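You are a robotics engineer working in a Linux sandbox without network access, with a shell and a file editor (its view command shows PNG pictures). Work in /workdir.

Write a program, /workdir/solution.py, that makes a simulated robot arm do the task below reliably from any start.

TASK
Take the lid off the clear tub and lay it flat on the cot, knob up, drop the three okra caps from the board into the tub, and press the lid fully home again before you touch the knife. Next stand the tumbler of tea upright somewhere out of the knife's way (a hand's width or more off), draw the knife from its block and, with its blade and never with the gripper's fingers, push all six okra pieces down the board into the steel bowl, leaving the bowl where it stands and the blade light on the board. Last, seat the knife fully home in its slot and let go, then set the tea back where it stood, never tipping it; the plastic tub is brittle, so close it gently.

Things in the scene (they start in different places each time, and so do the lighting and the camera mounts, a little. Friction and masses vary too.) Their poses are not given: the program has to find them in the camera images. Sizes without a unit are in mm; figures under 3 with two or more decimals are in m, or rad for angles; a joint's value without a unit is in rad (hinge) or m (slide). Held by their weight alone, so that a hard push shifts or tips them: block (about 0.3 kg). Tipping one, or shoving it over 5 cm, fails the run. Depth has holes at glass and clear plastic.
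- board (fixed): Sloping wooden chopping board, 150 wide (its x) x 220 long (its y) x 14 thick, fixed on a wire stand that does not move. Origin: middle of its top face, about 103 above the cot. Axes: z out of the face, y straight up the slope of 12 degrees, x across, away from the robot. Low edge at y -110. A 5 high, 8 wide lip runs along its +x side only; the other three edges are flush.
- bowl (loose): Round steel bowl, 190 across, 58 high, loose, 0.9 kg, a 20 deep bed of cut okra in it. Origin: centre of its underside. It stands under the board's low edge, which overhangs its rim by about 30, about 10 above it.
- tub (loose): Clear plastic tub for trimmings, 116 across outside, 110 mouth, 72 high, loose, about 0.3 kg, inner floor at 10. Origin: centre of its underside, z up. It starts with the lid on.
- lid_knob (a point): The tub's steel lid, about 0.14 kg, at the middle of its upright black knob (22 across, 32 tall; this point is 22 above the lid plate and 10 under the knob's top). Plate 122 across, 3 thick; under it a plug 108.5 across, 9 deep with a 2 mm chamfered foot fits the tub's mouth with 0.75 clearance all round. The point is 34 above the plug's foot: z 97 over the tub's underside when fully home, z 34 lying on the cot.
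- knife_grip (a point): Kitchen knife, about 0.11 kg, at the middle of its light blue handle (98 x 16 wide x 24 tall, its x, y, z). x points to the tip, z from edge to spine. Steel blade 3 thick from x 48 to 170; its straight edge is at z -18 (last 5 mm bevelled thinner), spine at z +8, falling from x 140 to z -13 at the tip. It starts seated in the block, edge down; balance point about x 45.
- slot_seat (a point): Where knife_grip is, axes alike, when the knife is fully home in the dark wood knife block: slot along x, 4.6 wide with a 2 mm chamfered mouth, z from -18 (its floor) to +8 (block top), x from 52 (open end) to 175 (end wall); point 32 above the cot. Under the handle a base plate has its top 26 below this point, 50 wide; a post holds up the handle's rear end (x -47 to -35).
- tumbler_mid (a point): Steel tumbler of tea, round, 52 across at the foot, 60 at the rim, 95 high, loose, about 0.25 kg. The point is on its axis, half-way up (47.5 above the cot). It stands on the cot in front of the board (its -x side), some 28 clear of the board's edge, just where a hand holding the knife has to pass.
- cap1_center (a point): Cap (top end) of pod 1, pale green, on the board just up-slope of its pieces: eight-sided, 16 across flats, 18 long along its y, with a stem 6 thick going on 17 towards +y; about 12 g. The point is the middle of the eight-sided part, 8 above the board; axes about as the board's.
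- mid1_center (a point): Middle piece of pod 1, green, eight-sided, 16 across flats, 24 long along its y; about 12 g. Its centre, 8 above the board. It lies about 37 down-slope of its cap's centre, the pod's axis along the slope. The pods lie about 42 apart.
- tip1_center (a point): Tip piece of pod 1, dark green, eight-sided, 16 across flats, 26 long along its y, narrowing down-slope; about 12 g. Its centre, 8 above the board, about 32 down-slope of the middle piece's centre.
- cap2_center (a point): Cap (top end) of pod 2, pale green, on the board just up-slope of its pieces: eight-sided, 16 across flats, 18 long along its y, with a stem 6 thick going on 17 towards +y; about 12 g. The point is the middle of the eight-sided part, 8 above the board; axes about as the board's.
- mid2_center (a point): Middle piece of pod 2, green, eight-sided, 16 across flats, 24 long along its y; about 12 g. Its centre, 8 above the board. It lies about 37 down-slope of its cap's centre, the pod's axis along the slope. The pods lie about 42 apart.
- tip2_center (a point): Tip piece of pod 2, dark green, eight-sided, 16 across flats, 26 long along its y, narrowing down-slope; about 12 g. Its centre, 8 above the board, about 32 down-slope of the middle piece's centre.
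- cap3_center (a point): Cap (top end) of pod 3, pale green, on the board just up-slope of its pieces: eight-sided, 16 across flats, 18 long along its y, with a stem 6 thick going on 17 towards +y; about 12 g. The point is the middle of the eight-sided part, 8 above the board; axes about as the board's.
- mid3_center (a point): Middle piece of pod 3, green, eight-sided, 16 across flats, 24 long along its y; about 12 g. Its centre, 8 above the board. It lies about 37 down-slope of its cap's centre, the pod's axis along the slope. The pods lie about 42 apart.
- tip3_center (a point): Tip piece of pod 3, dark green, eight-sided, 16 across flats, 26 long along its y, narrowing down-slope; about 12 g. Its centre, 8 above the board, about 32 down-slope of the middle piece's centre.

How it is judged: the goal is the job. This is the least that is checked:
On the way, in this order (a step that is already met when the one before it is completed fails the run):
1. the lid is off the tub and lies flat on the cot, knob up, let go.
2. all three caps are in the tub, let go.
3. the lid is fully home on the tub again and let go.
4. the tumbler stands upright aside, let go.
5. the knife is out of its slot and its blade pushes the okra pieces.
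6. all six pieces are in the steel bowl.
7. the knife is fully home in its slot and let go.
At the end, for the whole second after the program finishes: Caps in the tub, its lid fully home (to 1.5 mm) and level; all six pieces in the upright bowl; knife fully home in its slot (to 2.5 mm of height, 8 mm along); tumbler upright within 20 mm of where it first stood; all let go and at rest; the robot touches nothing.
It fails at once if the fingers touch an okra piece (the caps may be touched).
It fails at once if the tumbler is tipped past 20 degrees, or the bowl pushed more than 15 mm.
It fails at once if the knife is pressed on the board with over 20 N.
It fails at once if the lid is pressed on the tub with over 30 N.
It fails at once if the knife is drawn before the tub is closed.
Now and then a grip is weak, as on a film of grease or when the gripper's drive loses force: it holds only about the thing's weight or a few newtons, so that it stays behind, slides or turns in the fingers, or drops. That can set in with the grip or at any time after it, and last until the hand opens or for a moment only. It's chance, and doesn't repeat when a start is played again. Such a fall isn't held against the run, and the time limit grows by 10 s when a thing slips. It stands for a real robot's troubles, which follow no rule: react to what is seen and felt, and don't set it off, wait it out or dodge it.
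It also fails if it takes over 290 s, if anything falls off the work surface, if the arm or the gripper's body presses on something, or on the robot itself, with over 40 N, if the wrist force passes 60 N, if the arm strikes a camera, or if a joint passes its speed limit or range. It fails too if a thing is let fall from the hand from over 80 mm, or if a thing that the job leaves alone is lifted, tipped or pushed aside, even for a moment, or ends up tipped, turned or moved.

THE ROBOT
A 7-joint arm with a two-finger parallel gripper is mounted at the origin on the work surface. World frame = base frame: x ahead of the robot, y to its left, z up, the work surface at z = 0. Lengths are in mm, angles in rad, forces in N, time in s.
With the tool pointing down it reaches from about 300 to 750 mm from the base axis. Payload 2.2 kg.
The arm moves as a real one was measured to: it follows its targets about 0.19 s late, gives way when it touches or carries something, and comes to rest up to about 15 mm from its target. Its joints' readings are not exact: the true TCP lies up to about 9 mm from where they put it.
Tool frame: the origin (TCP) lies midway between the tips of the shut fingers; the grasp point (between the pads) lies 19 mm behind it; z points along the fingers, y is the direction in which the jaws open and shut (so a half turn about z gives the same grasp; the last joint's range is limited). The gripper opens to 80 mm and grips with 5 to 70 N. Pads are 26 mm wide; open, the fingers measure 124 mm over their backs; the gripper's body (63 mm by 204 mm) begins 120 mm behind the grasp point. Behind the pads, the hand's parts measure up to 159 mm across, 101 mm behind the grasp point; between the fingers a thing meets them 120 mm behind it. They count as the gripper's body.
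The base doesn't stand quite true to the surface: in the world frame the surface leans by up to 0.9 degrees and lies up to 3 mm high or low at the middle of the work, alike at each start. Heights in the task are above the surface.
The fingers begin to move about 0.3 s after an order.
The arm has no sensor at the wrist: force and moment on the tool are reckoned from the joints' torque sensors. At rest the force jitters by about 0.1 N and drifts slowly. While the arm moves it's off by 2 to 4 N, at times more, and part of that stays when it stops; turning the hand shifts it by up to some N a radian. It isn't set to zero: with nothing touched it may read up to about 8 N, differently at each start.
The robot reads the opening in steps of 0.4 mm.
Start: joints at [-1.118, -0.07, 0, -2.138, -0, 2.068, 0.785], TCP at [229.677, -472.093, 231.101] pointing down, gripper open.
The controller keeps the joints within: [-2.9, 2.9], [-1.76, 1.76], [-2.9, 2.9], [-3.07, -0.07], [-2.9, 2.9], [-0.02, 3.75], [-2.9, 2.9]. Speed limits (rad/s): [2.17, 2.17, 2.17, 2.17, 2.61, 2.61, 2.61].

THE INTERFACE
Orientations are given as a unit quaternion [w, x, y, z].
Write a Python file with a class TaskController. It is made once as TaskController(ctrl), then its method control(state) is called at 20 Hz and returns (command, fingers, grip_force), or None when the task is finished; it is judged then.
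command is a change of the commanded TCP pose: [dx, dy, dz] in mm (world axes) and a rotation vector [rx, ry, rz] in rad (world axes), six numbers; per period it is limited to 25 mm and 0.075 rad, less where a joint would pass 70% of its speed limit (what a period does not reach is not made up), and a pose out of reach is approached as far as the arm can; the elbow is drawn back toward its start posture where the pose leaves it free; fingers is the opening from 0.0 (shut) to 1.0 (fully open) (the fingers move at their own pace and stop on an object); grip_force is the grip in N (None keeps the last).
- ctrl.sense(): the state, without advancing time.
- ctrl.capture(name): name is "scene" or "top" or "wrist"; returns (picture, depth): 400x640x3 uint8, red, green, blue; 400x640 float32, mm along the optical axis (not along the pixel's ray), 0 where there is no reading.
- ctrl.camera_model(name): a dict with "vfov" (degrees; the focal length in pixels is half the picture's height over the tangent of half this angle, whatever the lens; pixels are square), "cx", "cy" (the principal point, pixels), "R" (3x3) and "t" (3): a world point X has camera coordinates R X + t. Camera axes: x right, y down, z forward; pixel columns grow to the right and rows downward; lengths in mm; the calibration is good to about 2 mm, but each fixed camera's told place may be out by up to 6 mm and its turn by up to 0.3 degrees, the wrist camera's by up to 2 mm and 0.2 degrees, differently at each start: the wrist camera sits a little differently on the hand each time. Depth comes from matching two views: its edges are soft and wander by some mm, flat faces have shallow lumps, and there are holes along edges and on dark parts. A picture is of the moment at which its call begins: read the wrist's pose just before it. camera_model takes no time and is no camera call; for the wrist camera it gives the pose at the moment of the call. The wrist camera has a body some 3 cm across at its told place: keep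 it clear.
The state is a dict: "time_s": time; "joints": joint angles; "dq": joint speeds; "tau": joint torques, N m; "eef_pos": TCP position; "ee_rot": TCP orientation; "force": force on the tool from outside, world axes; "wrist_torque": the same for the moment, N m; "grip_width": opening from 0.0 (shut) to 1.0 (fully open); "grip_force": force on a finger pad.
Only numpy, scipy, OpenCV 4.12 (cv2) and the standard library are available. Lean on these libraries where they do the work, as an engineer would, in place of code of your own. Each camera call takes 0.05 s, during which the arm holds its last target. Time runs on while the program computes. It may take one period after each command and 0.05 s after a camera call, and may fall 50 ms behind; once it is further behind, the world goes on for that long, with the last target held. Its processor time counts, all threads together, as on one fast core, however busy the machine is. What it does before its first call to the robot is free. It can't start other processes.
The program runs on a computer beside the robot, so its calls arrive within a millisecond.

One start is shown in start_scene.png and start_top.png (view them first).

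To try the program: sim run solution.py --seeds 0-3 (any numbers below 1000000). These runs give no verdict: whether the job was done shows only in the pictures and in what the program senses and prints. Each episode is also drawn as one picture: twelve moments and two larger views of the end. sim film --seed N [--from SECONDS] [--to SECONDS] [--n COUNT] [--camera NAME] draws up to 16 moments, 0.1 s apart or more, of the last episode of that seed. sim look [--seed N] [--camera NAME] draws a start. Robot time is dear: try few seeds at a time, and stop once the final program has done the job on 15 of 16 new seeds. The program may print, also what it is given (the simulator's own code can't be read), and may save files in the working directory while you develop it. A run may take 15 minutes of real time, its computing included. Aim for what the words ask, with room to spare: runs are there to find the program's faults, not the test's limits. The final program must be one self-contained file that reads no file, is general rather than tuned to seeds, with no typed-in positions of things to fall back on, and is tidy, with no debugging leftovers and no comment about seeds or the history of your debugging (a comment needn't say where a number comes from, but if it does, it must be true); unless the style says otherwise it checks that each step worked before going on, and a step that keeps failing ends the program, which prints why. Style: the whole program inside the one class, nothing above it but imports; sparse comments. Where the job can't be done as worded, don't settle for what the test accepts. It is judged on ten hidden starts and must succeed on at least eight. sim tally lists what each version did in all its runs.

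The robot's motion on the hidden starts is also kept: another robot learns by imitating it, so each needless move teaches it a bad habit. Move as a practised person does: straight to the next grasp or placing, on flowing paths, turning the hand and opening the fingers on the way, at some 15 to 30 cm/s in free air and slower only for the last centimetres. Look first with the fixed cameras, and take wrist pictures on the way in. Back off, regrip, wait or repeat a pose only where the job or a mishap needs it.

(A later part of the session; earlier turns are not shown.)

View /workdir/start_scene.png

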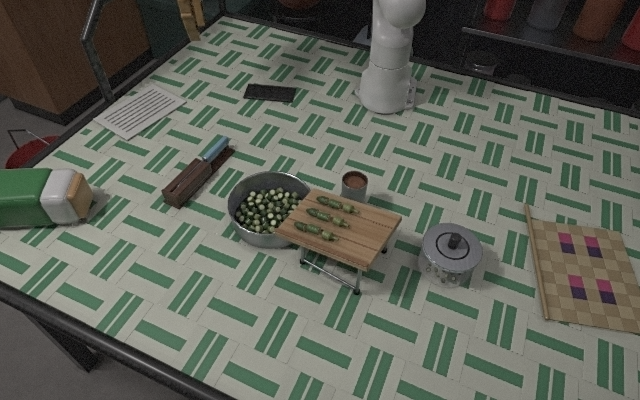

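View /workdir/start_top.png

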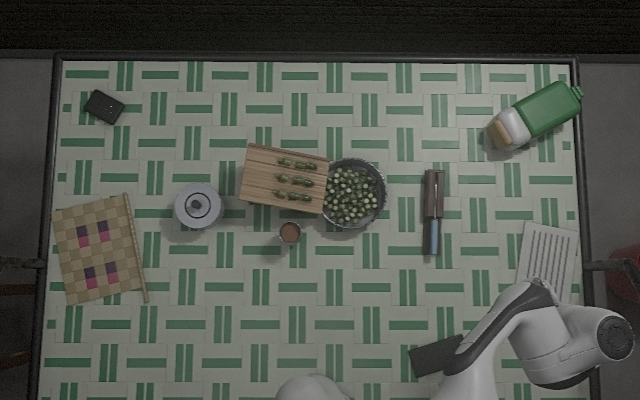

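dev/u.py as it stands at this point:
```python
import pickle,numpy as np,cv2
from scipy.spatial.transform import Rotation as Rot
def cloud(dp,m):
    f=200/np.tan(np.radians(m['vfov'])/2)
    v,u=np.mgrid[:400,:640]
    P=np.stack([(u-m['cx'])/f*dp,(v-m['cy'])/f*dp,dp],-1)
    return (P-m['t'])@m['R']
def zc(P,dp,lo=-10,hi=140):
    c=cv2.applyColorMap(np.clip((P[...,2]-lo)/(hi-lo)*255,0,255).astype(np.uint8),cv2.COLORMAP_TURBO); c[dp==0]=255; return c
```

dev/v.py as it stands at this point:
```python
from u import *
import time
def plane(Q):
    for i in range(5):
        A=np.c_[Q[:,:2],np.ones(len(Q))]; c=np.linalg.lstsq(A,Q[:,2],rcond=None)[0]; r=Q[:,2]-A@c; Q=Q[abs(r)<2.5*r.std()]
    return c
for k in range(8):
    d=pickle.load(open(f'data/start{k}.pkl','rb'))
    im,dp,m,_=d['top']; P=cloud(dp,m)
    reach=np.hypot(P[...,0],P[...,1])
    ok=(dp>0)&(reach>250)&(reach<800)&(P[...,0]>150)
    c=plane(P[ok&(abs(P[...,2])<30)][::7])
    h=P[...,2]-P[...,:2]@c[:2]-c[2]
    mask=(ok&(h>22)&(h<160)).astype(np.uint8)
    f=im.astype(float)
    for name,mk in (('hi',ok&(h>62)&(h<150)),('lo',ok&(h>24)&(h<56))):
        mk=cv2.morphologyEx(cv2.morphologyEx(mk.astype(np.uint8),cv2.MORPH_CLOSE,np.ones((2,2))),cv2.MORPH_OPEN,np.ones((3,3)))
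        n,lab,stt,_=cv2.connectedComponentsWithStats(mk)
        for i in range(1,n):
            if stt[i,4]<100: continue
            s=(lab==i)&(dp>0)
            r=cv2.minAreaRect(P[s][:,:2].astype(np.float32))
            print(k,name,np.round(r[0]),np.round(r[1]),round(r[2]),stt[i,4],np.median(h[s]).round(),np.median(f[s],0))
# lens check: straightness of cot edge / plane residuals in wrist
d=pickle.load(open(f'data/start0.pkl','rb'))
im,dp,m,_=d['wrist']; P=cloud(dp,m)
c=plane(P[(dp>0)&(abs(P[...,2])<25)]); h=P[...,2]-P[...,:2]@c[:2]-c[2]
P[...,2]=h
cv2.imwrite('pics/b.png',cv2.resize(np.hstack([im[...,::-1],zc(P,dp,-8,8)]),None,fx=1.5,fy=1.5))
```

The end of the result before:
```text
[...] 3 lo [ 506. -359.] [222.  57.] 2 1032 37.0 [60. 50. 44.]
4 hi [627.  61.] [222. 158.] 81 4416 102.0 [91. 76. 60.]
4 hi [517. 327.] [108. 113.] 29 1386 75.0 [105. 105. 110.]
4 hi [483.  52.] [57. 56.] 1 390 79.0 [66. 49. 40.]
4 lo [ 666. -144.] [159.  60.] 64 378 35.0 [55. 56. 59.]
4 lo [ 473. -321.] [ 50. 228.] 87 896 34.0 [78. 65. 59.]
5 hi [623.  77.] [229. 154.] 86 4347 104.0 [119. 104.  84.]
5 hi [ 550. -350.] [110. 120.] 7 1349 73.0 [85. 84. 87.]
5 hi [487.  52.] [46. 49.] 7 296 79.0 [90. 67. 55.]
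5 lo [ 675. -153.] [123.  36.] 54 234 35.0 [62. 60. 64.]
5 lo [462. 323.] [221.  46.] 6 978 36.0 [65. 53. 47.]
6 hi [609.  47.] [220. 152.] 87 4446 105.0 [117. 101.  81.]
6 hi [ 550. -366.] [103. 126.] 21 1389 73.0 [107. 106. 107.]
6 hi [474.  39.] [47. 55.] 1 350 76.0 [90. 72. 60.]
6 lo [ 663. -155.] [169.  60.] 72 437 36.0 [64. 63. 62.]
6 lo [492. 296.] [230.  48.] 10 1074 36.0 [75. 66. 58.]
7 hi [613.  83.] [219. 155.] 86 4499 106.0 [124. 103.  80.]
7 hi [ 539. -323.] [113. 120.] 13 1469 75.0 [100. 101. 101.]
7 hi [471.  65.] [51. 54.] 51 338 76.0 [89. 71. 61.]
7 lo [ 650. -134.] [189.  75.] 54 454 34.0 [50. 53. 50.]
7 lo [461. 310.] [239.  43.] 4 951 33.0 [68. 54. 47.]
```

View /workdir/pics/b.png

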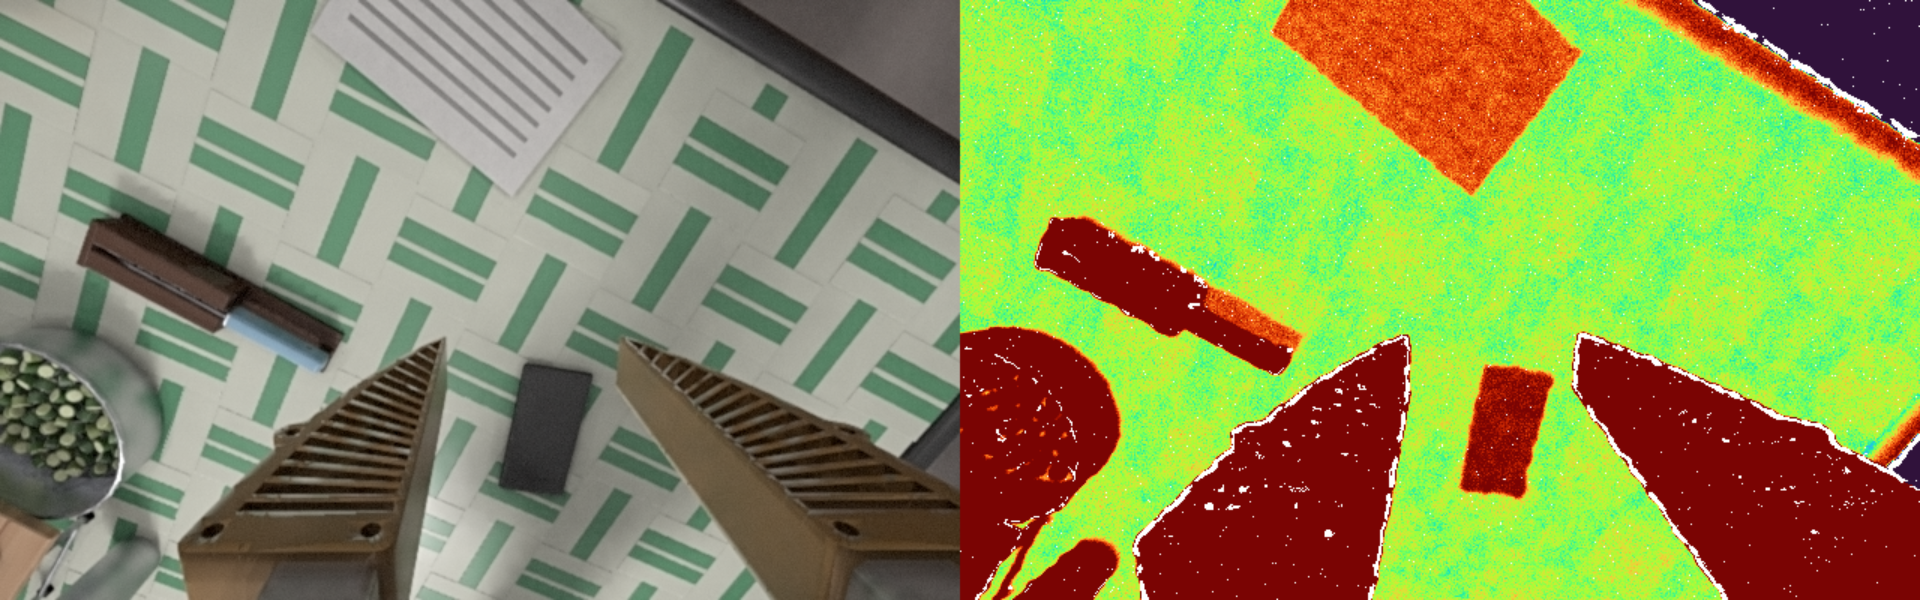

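```bash
cd /workdir; cat > dev/explore.py <<'E'
import numpy as np, pickle, cv2
from scipy.spatial.transform import Rotation as Rot
class TaskController:
    def __init__(s, ctrl):
        s.c=ctrl; s.log=[]; s.pics=[]
        st=ctrl.sense(); s.st=st
        s.p=st['eef_pos'].copy(); s.R=Rot.from_quat(st['ee_rot'],scalar_first=True); s.f=1.0
        s.g=s.run()
    def down(s,yaw,tilt=0): return Rot.from_euler('x',tilt,degrees=True)*Rot.from_euler('z',yaw,degrees=True)*Rot.from_euler('x',np.pi)
    def snap(s,tag,cam='wrist'):
        st=s.c.sense(); m=s.c.camera_model(cam); im,dp=s.c.capture(cam); s.pics.append((tag,im,dp,m,st))
    def move(s,p,R,T,dw=1.0):
        p=np.array(p,float); p0,R0=s.p.copy(),s.R; rv=(R*R0.inv()).as_rotvec(); n=int(T*20)
        for i in range(1,n+int(dw*20)+1):
            u=min(i/n,1); u=u**3*(10-15*u+6*u*u)
            pn=p0+(p-p0)*u; Rn=Rot.from_rotvec(rv*u)*R0
            d=np.r_[pn-s.p,(Rn*s.R.inv()).as_rotvec()]; s.p,s.R=pn,Rn
            yield d,s.f,20
    def run(s):
        yield from s.move([467-25,-327,200],s.down(0),1.8); s.snap('knife_hi')
        yield from s.move([467-45,-327,90],s.down(0),1.0); s.snap('knife_lo')
        yield from s.move([467-45,-327,200],s.down(0),1.0,0)
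        yield from s.move([471,30,220],s.down(0),2.0); s.snap('tum_hi')
        yield from s.move([471,30,130],s.down(0),1.0); s.snap('tum_lo')
        s.f=0.4
        yield from s.move([610,20,230],s.down(-98,12),2.0); s.snap('board_hi')
        yield from s.move([610,20,150],s.down(-98,12),1.0); s.snap('board_lo')
        s.f=0.0
        yield from s.move([610,20,200],s.down(-98,12),1.0); s.snap('shut')
        s.f=0.6
        yield from s.move([495,338,230],s.down(-20),2.0); s.snap('lid_hi')
        yield from s.move([495,338,140],s.down(-20),1.0); s.snap('lid_lo')
        for ax in range(3):
            for sg in (1,-1):
                p=s.p.copy(); p[ax]+=sg*12
                yield from s.move2(p,1.5)
        pickle.dump((s.log,s.pics),open('/workdir/data/ex0.pkl','wb'))
    def move2(s,p,T):
        n=int(T*20); d=(p-s.p)/n
        for i in range(n):
            s.p=s.p+d; yield np.r_[d,0,0,0],s.f,20
    def control(s, st):
        s.st=st; s.log.append((st,s.p.copy(),s.R.as_quat(),s.f))
        return next(s.g,None)
E
sim run dev/explore.py --seeds 0; python3 -c "import matplotlib; print(matplotlib.__version__)"
```

```text
seed 0: ran (33.55 s)
  peaks (forces smoothed over 0.04 s; joint_speed as a share of its limit): {'wrist_N': 1.17, 'joint_speed': 0.5}
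seed 0 drawn, picture: /workdir/pics/film_9_0.png
1 run
Traceback (most recent call last):
  File "<string>", line 1, in <module>
    import matplotlib; print(matplotlib.__version__)
    ^^^^^^^^^^^^^^^^^
ModuleNotFoundError: No module named 'matplotlib'
```

```bash
cd /workdir; cat >> dev/u.py <<'E'
def plot(t,series,fn,W=1800,H=260):
    out=[]
    cols=[(0,0,220),(0,160,0),(220,0,0),(0,0,0),(200,0,200),(0,160,200),(120,120,120)]
    for name,Y in series:
        Y=np.asarray(Y,float).reshape(len(t),-1); im=np.full((H,W,3),255,np.uint8)
        lo,hi=Y.min(),Y.max()+1e-9
        fx=lambda x:(50+(x-t[0])/(t[-1]-t[0])*(W-60)); fy=lambda y:(H-15-(y-lo)/(hi-lo)*(H-30))
        stp=10**np.floor(np.log10((hi-lo)/2)); stp*=5 if (hi-lo)/stp>15 else 2 if (hi-lo)/stp>8 else 1
        for y in np.arange(np.ceil(lo/stp)*stp,hi,stp):
            cv2.line(im,(50,int(fy(y))),(W,int(fy(y))),(220,220,220)); cv2.putText(im,'%.3g'%y,(0,int(fy(y))+4),0,.4,(0,0,0))
        for x in np.arange(np.ceil(t[0]),t[-1],1 if t[-1]-t[0]<50 else 5):
            cv2.line(im,(int(fx(x)),0),(int(fx(x)),H),(230,230,230)); cv2.putText(im,'%d'%x,(int(fx(x)),H-2),0,.4,(0,0,0))
        for j in range(Y.shape[1]): cv2.polylines(im,[np.c_[fx(t),fy(Y[:,j])].astype(np.int32)],False,cols[j],1,cv2.LINE_AA)
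        cv2.putText(im,name,(60,14),0,.5,(0,0,0)); out.append(im)
    cv2.imwrite(fn,np.vstack(out))
E
cat > dev/v.py <<'E'
from u import *
log,pics=pickle.load(open('data/ex0.pkl','rb'))
t=np.array([l[0]['time_s'] for l in log]); p=np.array([l[0]['eef_pos'] for l in log]); c=np.array([l[1] for l in log])
cd=np.stack([np.interp(t-.19,t,c[:,i]) for i in range(3)],1)
re=np.array([(Rot.from_quat(l[0]['ee_rot'],scalar_first=True)*Rot.from_quat(l[2]).inv()).as_rotvec() for l in log])
plot(t,[('cmd',c),('err delayed',p-cd),('rot err deg',np.clip(np.degrees(re),-3,3)),('force',[l[0]['force'] for l in log]),('grip',[[l[0]['grip_width'],l[3]] for l in log]),('q',[l[0]['joints'] for l in log])],'pics/a.png')
def plane(Q):
    for i in range(5):
        A=np.c_[Q[:,:2],np.ones(len(Q))]; c=np.linalg.lstsq(A,Q[:,2],rcond=None)[0]; r=Q[:,2]-A@c; Q=Q[abs(r)<2.5*r.std()]
    return c
ims=[]
for tag,im,dp,m,st in pics:
    P=cloud(dp,m); c=plane(P[(dp>0)&(abs(P[...,2])<20)]); print(tag,c[:2].round(4),c@np.r_[st['eef_pos'][:2],1],st['eef_pos'])
    ims.append(im[...,::-1])
cv2.imwrite('pics/b.png',np.vstack([np.hstack(ims[i:i+3]) for i in (0,3,6)]))
E
python3 dev/v.py
```

View /workdir/pics/a.png

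View /workdir/pics/b.png

```text
knife_hi [ 0.005  -0.0226] 7.880340371425166 [ 436.57166561 -321.54635071  198.87650639]
knife_lo [ 0.0069 -0.0196] 7.078772783685732 [ 421.3855707  -323.00290672   87.98842673]
tum_hi [ 0.0173 -0.0214] 5.396070598100275 [471.99366582  29.41957288 216.94596959]
tum_lo [ 0.0174 -0.0192] 4.823242458156944 [467.03619036  30.8038717  128.90923438]
board_hi [ 0.0185 -0.0263] 7.1413974718109134 [607.57628373  15.44003882 225.42223118]
board_lo [ 0.0188 -0.0257] 6.857760663927446 [605.5262127   16.01795472 146.99451816]
shut [ 0.0185 -0.0259] 7.109651945285419 [612.10997448  16.72038414 193.30466773]
lid_hi [ 0.0283 -0.0149] 3.9363467679739674 [493.56791143 336.08233401 226.18629562]
lid_lo [ 0.0261 -0.0123] 3.7714910017625085 [491.91834562 334.31195607 136.85183409]
```

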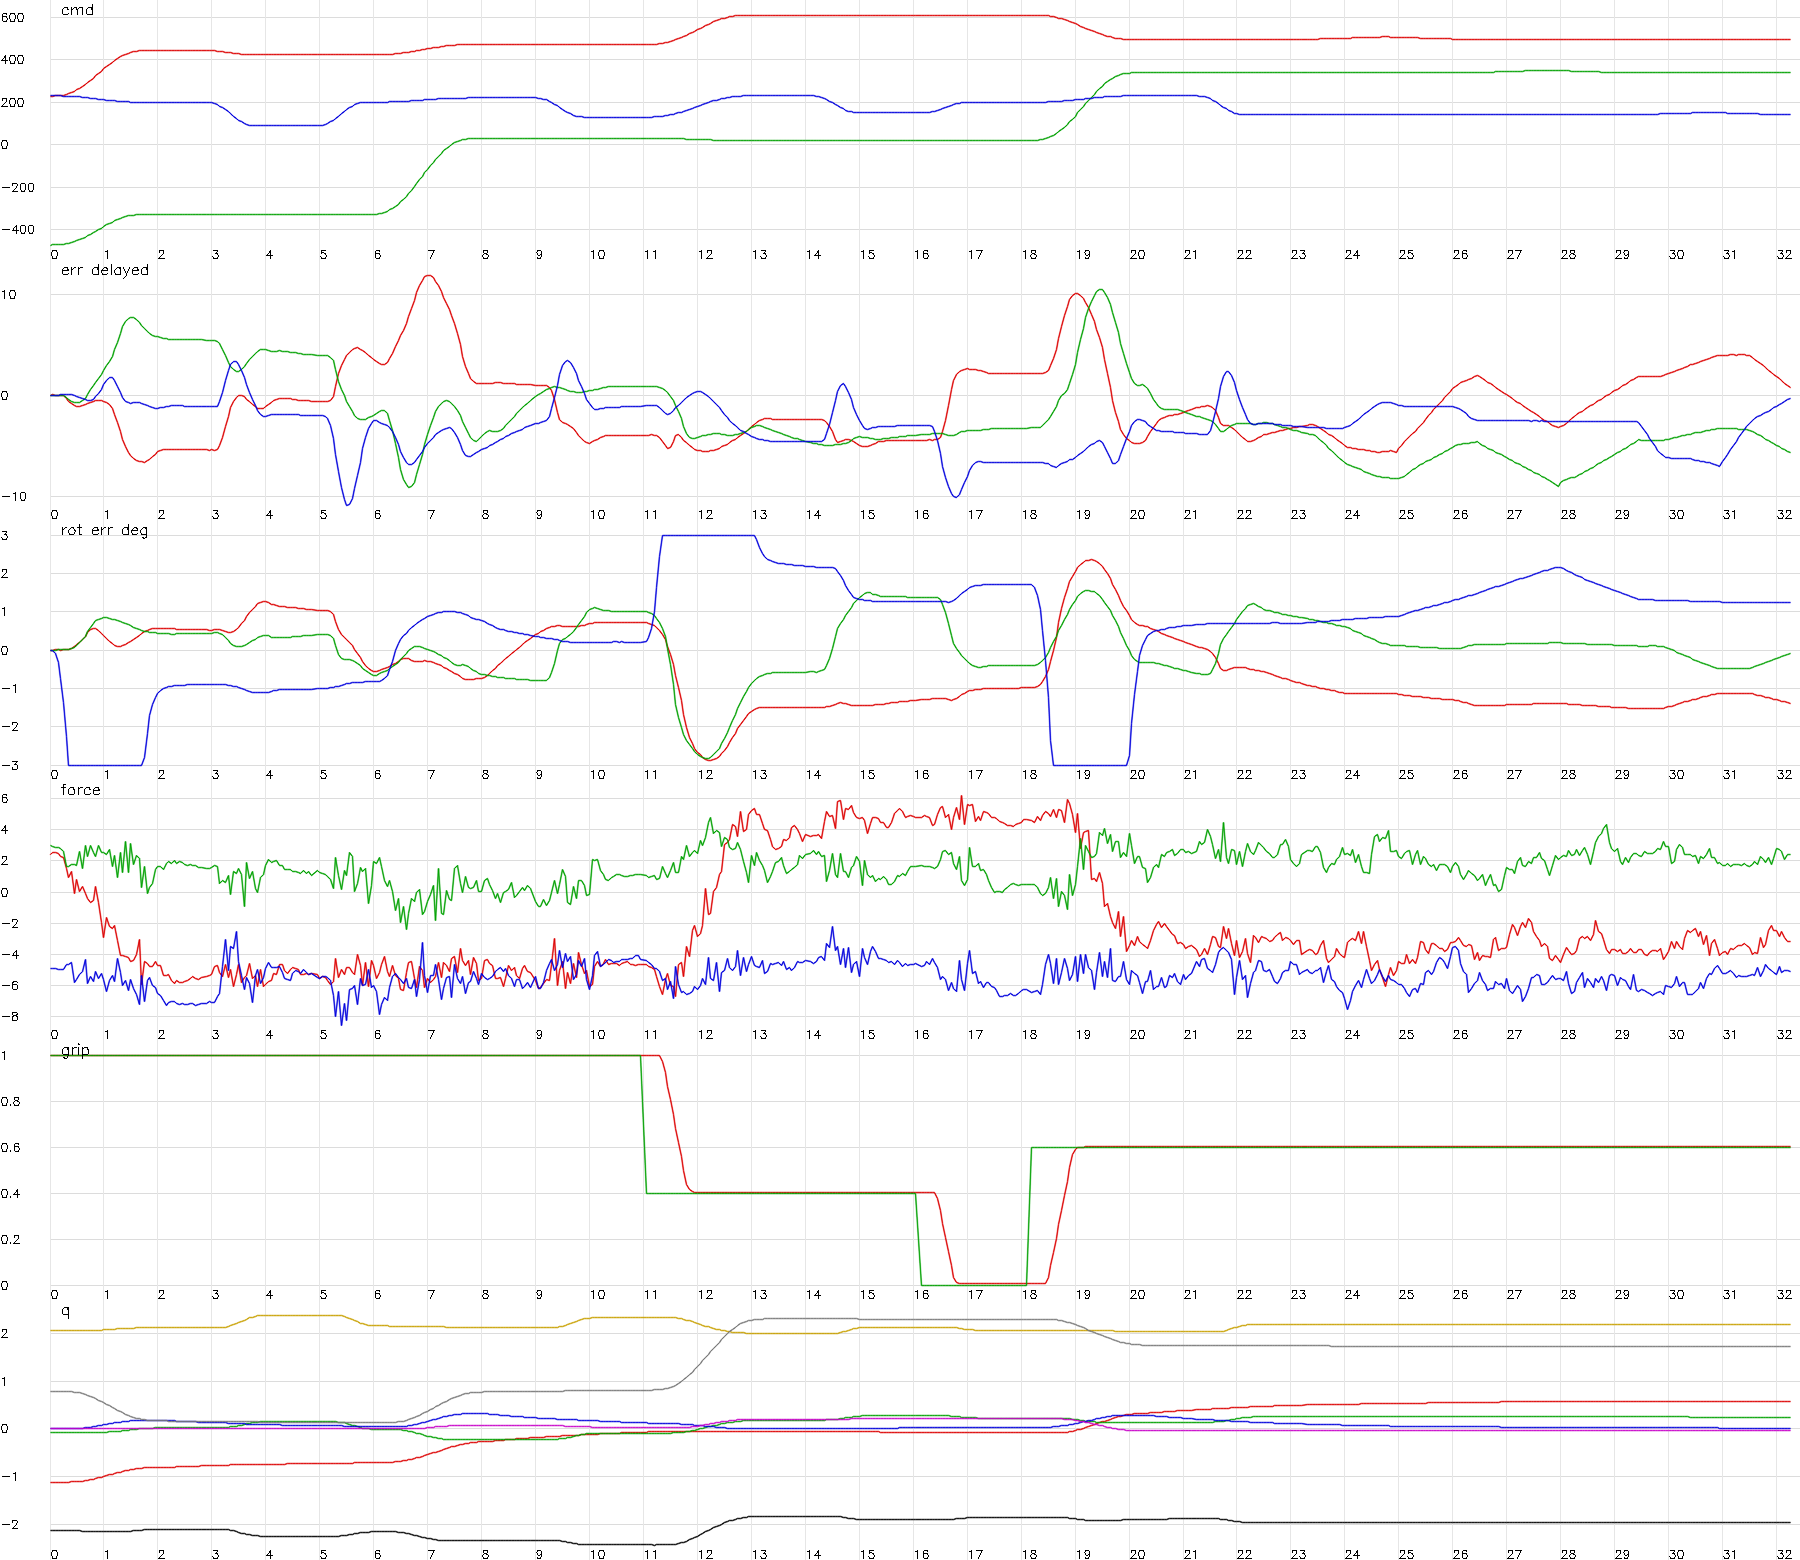

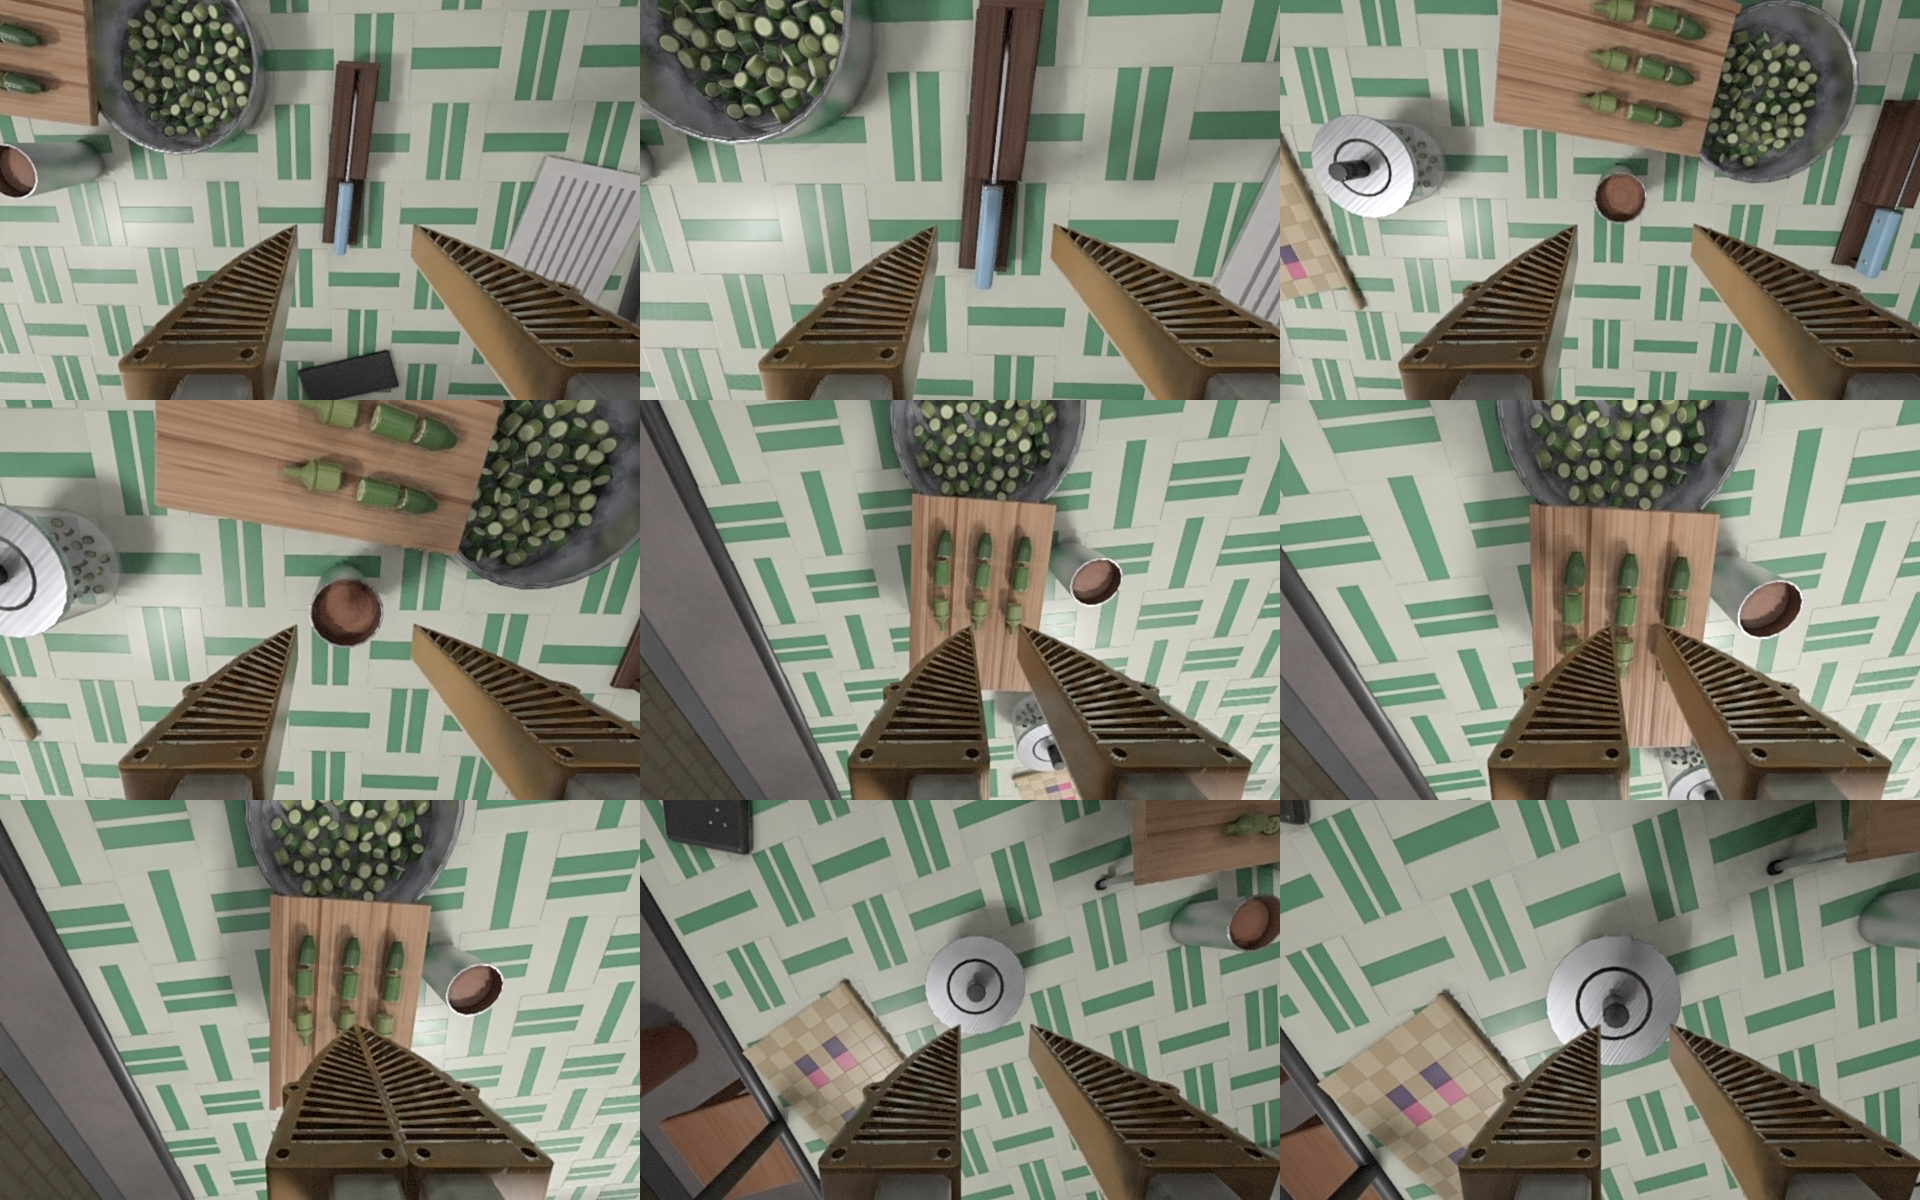

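```bash
cd /workdir; cat > dev/v.py <<'E'
from u import *
ims=[]
for k in range(8):
    im,dp,m,st=pickle.load(open(f'data/start{k}.pkl','rb'))['wrist']
    P=cloud(dp,m); Re=Rot.from_quat(st['ee_rot'],scalar_first=True).as_matrix()
    T=(P-st['eef_pos'])@Re; ok=(dp>0)&(dp<230)
    ok=cv2.erode(ok.astype(np.uint8),np.ones((3,3)))>0
    Q=T[ok]
    if k==0:
        o=np.full((700,1500,3),255,np.uint8)
        for q in Q:
            for (a,b) in ((q[1]*4+450,q[2]*4+600),(q[0]*4+1200,q[2]*4+600)):
                if 0<=a<1500 and 0<=b<700:o[int(b),int(a)]=0
        for z in range(-140,20,10): cv2.line(o,(0,z*4+600),(1500,z*4+600),(200,200,255))
        for y in range(-110,110,10): cv2.line(o,(y*4+450,0),(y*4+450,700),(200,200,255) if y else (255,0,0))
        for y in range(-50,50,10): cv2.line(o,(y*4+1200,0),(y*4+1200,700),(200,200,255) if y else (255,0,0))
        cv2.imwrite('pics/a.png',o)
    s=(Q[:,1]>36)&(Q[:,1]<44)&(Q[:,2]>-90)&(Q[:,2]<-15)&(Q[:,0]<5)&(Q[:,0]>-8)
    print(k,np.median(Q[s,1]).round(2),s.sum())
    ims.append(cv2.resize(im[215:275,270:440,::-1],None,fx=5,fy=5,interpolation=cv2.INTER_NEAREST))
cv2.imwrite('pics/b.png',np.vstack([np.hstack(ims[i:i+2]) for i in (0,2,4,6)]))
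f=200/np.tan(np.radians(m['vfov'])/2)
for x in (0,7,13):
  for y in (-40,40):
    c=m['R']@(st['eef_pos']+Re@[x,y,0])+m['t']; print(x,y,c[:2]/c[2]*f+[m['cx'],m['cy']])
E
python3 dev/v.py
```

View /workdir/pics/a.png

View /workdir/pics/b.png

```text
0 39.76 1726
1 38.08 1728
2 39.15 1753
3 39.51 1677
4 39.25 1694
5 39.71 1679
6 40.15 1643
7 38.38 1652
0 -40 [297.9636486  239.25387379]
0 40 [411.59336904 239.3776685 ]
7 -40 [297.77052201 229.84023342]
7 40 [412.3991242  229.96182945]
13 -40 [297.60226271 221.63870834]
13 40 [413.10113304 221.75834209]
```

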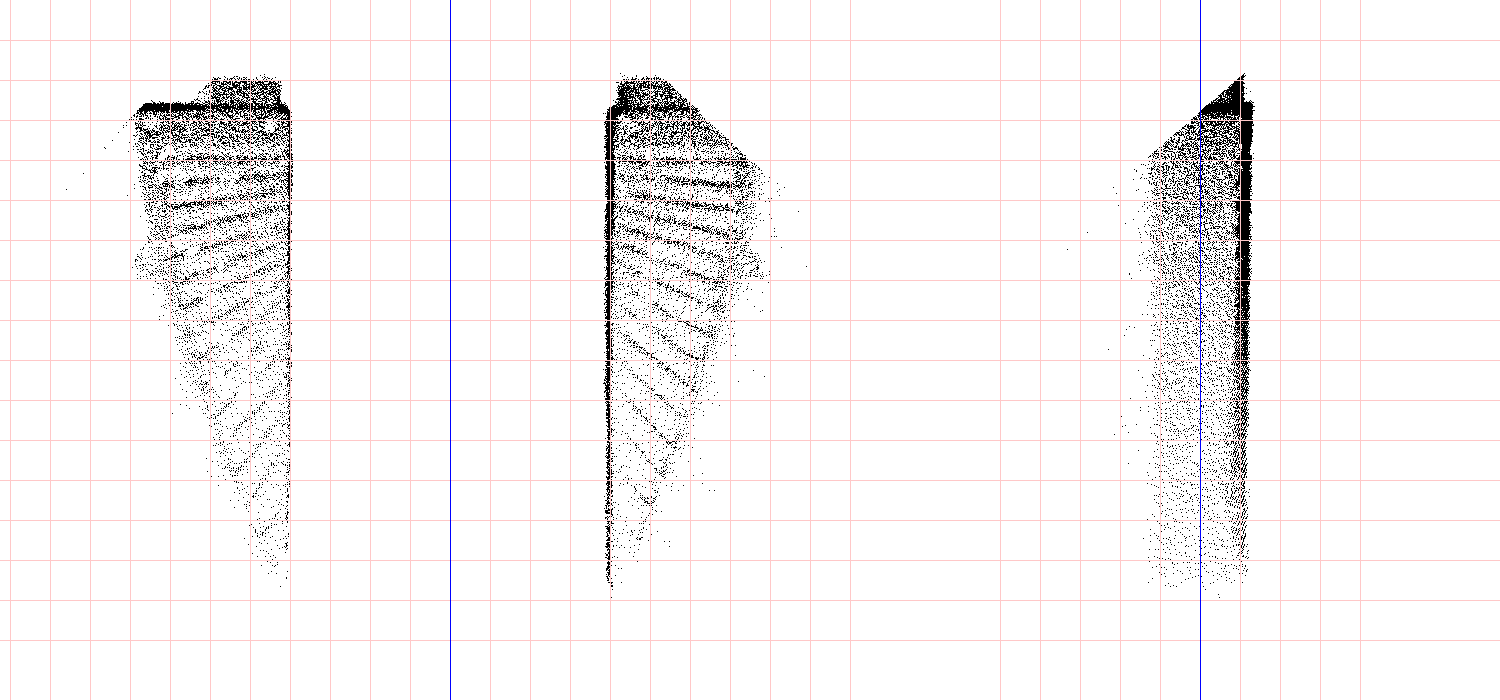

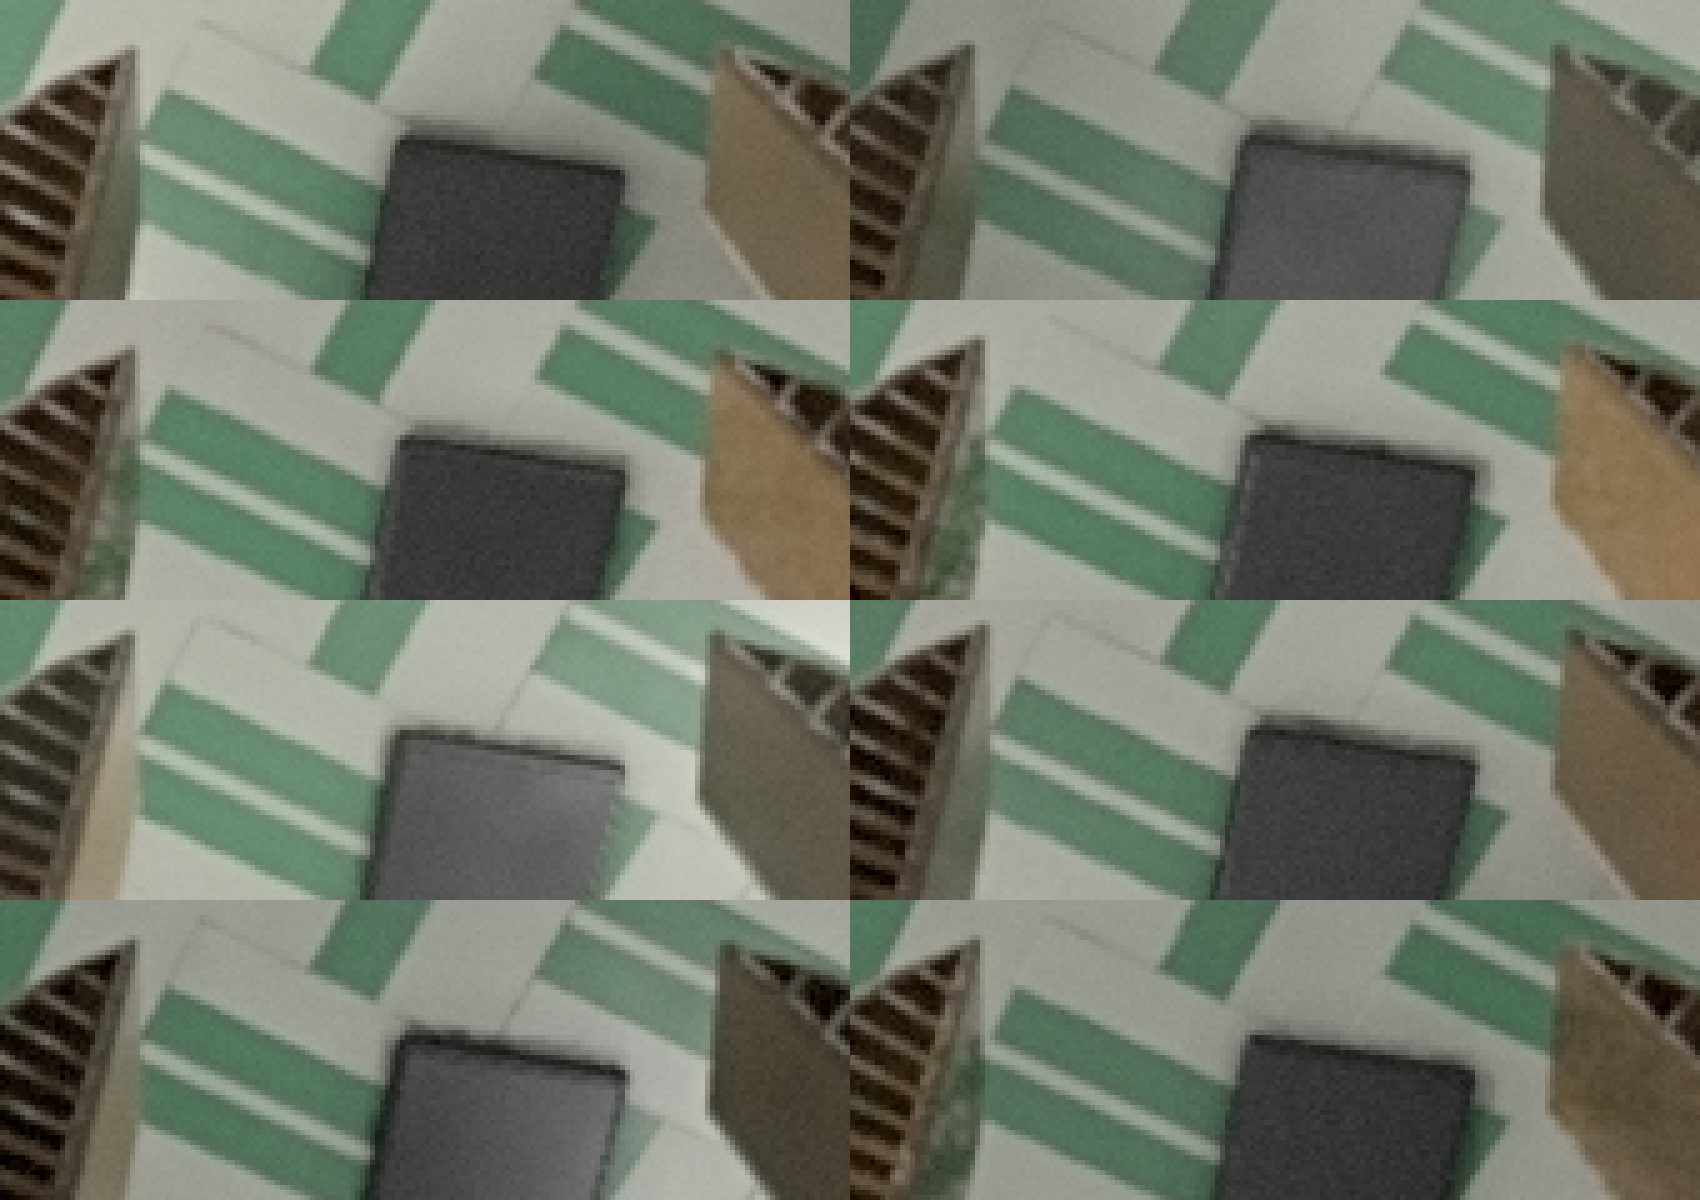

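```bash
cd /workdir; cat > dev/v.py <<'E'
from u import *
from scipy.optimize import least_squares
log,pics=pickle.load(open('data/ex0.pkl','rb'))
t=np.array([l[0]['time_s'] for l in log]); p=np.array([l[0]['eef_pos'] for l in log]); c=np.array([l[1] for l in log]); v=np.array([l[0]['dq'] for l in log])
print(np.diff(t)[:50].round(3))
for i in range(100,128): print(round(t[i],2),c[i].round(1),p[i].round(1))
yaw=np.array([Rot.from_quat(l[0]['ee_rot'],scalar_first=True).as_euler('zyx')[0] for l in log]); yc=np.array([Rot.from_quat(l[2]).as_euler('zyx')[0] for l in log])
def sim(par,cc,x0):
    d,tau,m,fr=par; h=.002; T=np.arange(t[0],t[-1],h)
    u=cc[np.clip(np.searchsorted(t,T-0)+0,0,len(t)-1)]; u=np.interp(T-d,T,u)
    x=x0;vv=0;X=[]
    for ui in u:
        a=(ui-x-tau*vv-fr*np.tanh(vv/3))/m; vv+=a*h/(1+h*(tau+fr/3/np.cosh(min(abs(vv)/3,20))**2)/m); x+=vv*h; X.append(x)
    return np.interp(t,T,X)
for n,cc,pp in (('x',c[:,0],p[:,0]),('y',c[:,1],p[:,1]),('z',c[:,2],p[:,2]),('yaw',yc*200,yaw*200)):
    r=least_squares(lambda a:(lambda e:e-e.mean())(sim(a,cc,pp[0])-pp),[.04,.12,.005,3],bounds=([0,0,.0005,0],[.3,.4,.1,10]),diff_step=.03,max_nfev=20)
    print(n,r.x.round(4),r.fun.std())
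E
python3 dev/v.py
```

```text
[0.05 0.05 0.05 0.05 0.05 0.05 0.05 0.05 0.05 0.05 0.05 0.05 0.05 0.05
 0.05 0.05 0.05 0.05 0.05 0.05 0.05 0.05 0.05 0.05 0.05 0.05 0.05 0.05
 0.05 0.05 0.05 0.05 0.05 0.05 0.05 0.05 0.05 0.05 0.05 0.05 0.05 0.05
 0.05 0.05 0.05 0.05 0.05 0.05 0.05 0.05]
5.1 [ 422.  -327.    96.4] [ 421.3 -323.1   88. ]
5.15 [ 422.  -327.   101.4] [ 421.3 -323.1   88. ]
5.2 [ 422.  -327.   107.9] [ 421.4 -323.2   88.3]
5.25 [ 422.  -327.   115.9] [ 421.8 -323.6   89.3]
5.3 [ 422.  -327.   124.9] [ 422.8 -324.5   91.5]
5.35 [ 422.  -327.   134.8] [ 424.1 -325.6   95.1]
5.4 [ 422. -327.  145.] [ 425.  -326.4  100.4]
5.45 [ 422.  -327.   155.2] [ 425.5 -327.1  107.4]
5.5 [ 422.  -327.   165.1] [ 425.9 -327.6  116. ]
5.55 [ 422.  -327.   174.1] [ 426.2 -328.2  126. ]
5.6 [ 422.  -327.   182.1] [ 426.5 -328.6  136.8]
5.65 [ 422.  -327.   188.6] [ 426.6 -329.   148. ]
5.7 [ 422.  -327.   193.6] [ 426.7 -329.3  158.9]
5.75 [ 422.  -327.   197.1] [ 426.6 -329.4  169.1]
5.8 [ 422.  -327.   199.1] [ 426.4 -329.4  178. ]
5.85 [ 422.  -327.   199.9] [ 426.2 -329.4  185.4]
5.9 [ 422. -327.  200.] [ 425.9 -329.3  191. ]
5.95 [ 422.  -326.9  200. ] [ 425.7 -329.1  194.7]
6.0 [ 422.1 -326.6  200. ] [ 425.5 -329.   196.7]
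6.05 [ 422.2 -325.7  200.1] [ 425.3 -328.8  197.3]
6.1 [ 422.4 -323.9  200.2] [ 425.2 -328.7  197.3]
6.15 [ 422.8 -321.3  200.3] [ 425.  -328.4  197.2]
6.2 [ 423.3 -317.5  200.5] [ 425.1 -327.9  197.1]
6.25 [ 424.  -312.5  200.8] [ 425.5 -327.1  197.1]
6.3 [ 424.8 -306.3  201.2] [ 426.1 -325.9  197. ]
6.35 [ 425.9 -298.8  201.6] [ 427.  -324.   196.8]
6.4 [ 427.1 -290.   202.1] [ 428.2 -321.3  196.4]
6.45 [ 428.4 -280.   202.6] [ 429.5 -317.4  196. ]
x [0.1497 0.0845 0.0008 0.1188] 3.749714626285972
y [0.0992 0.0973 0.0109 0.    ] 3.7884035700523375
z [0.096  0.1155 0.0099 2.9609] 1.5967879719062246
yaw [0.     0.2037 0.0149 6.4066] 2.5326300144750595
```

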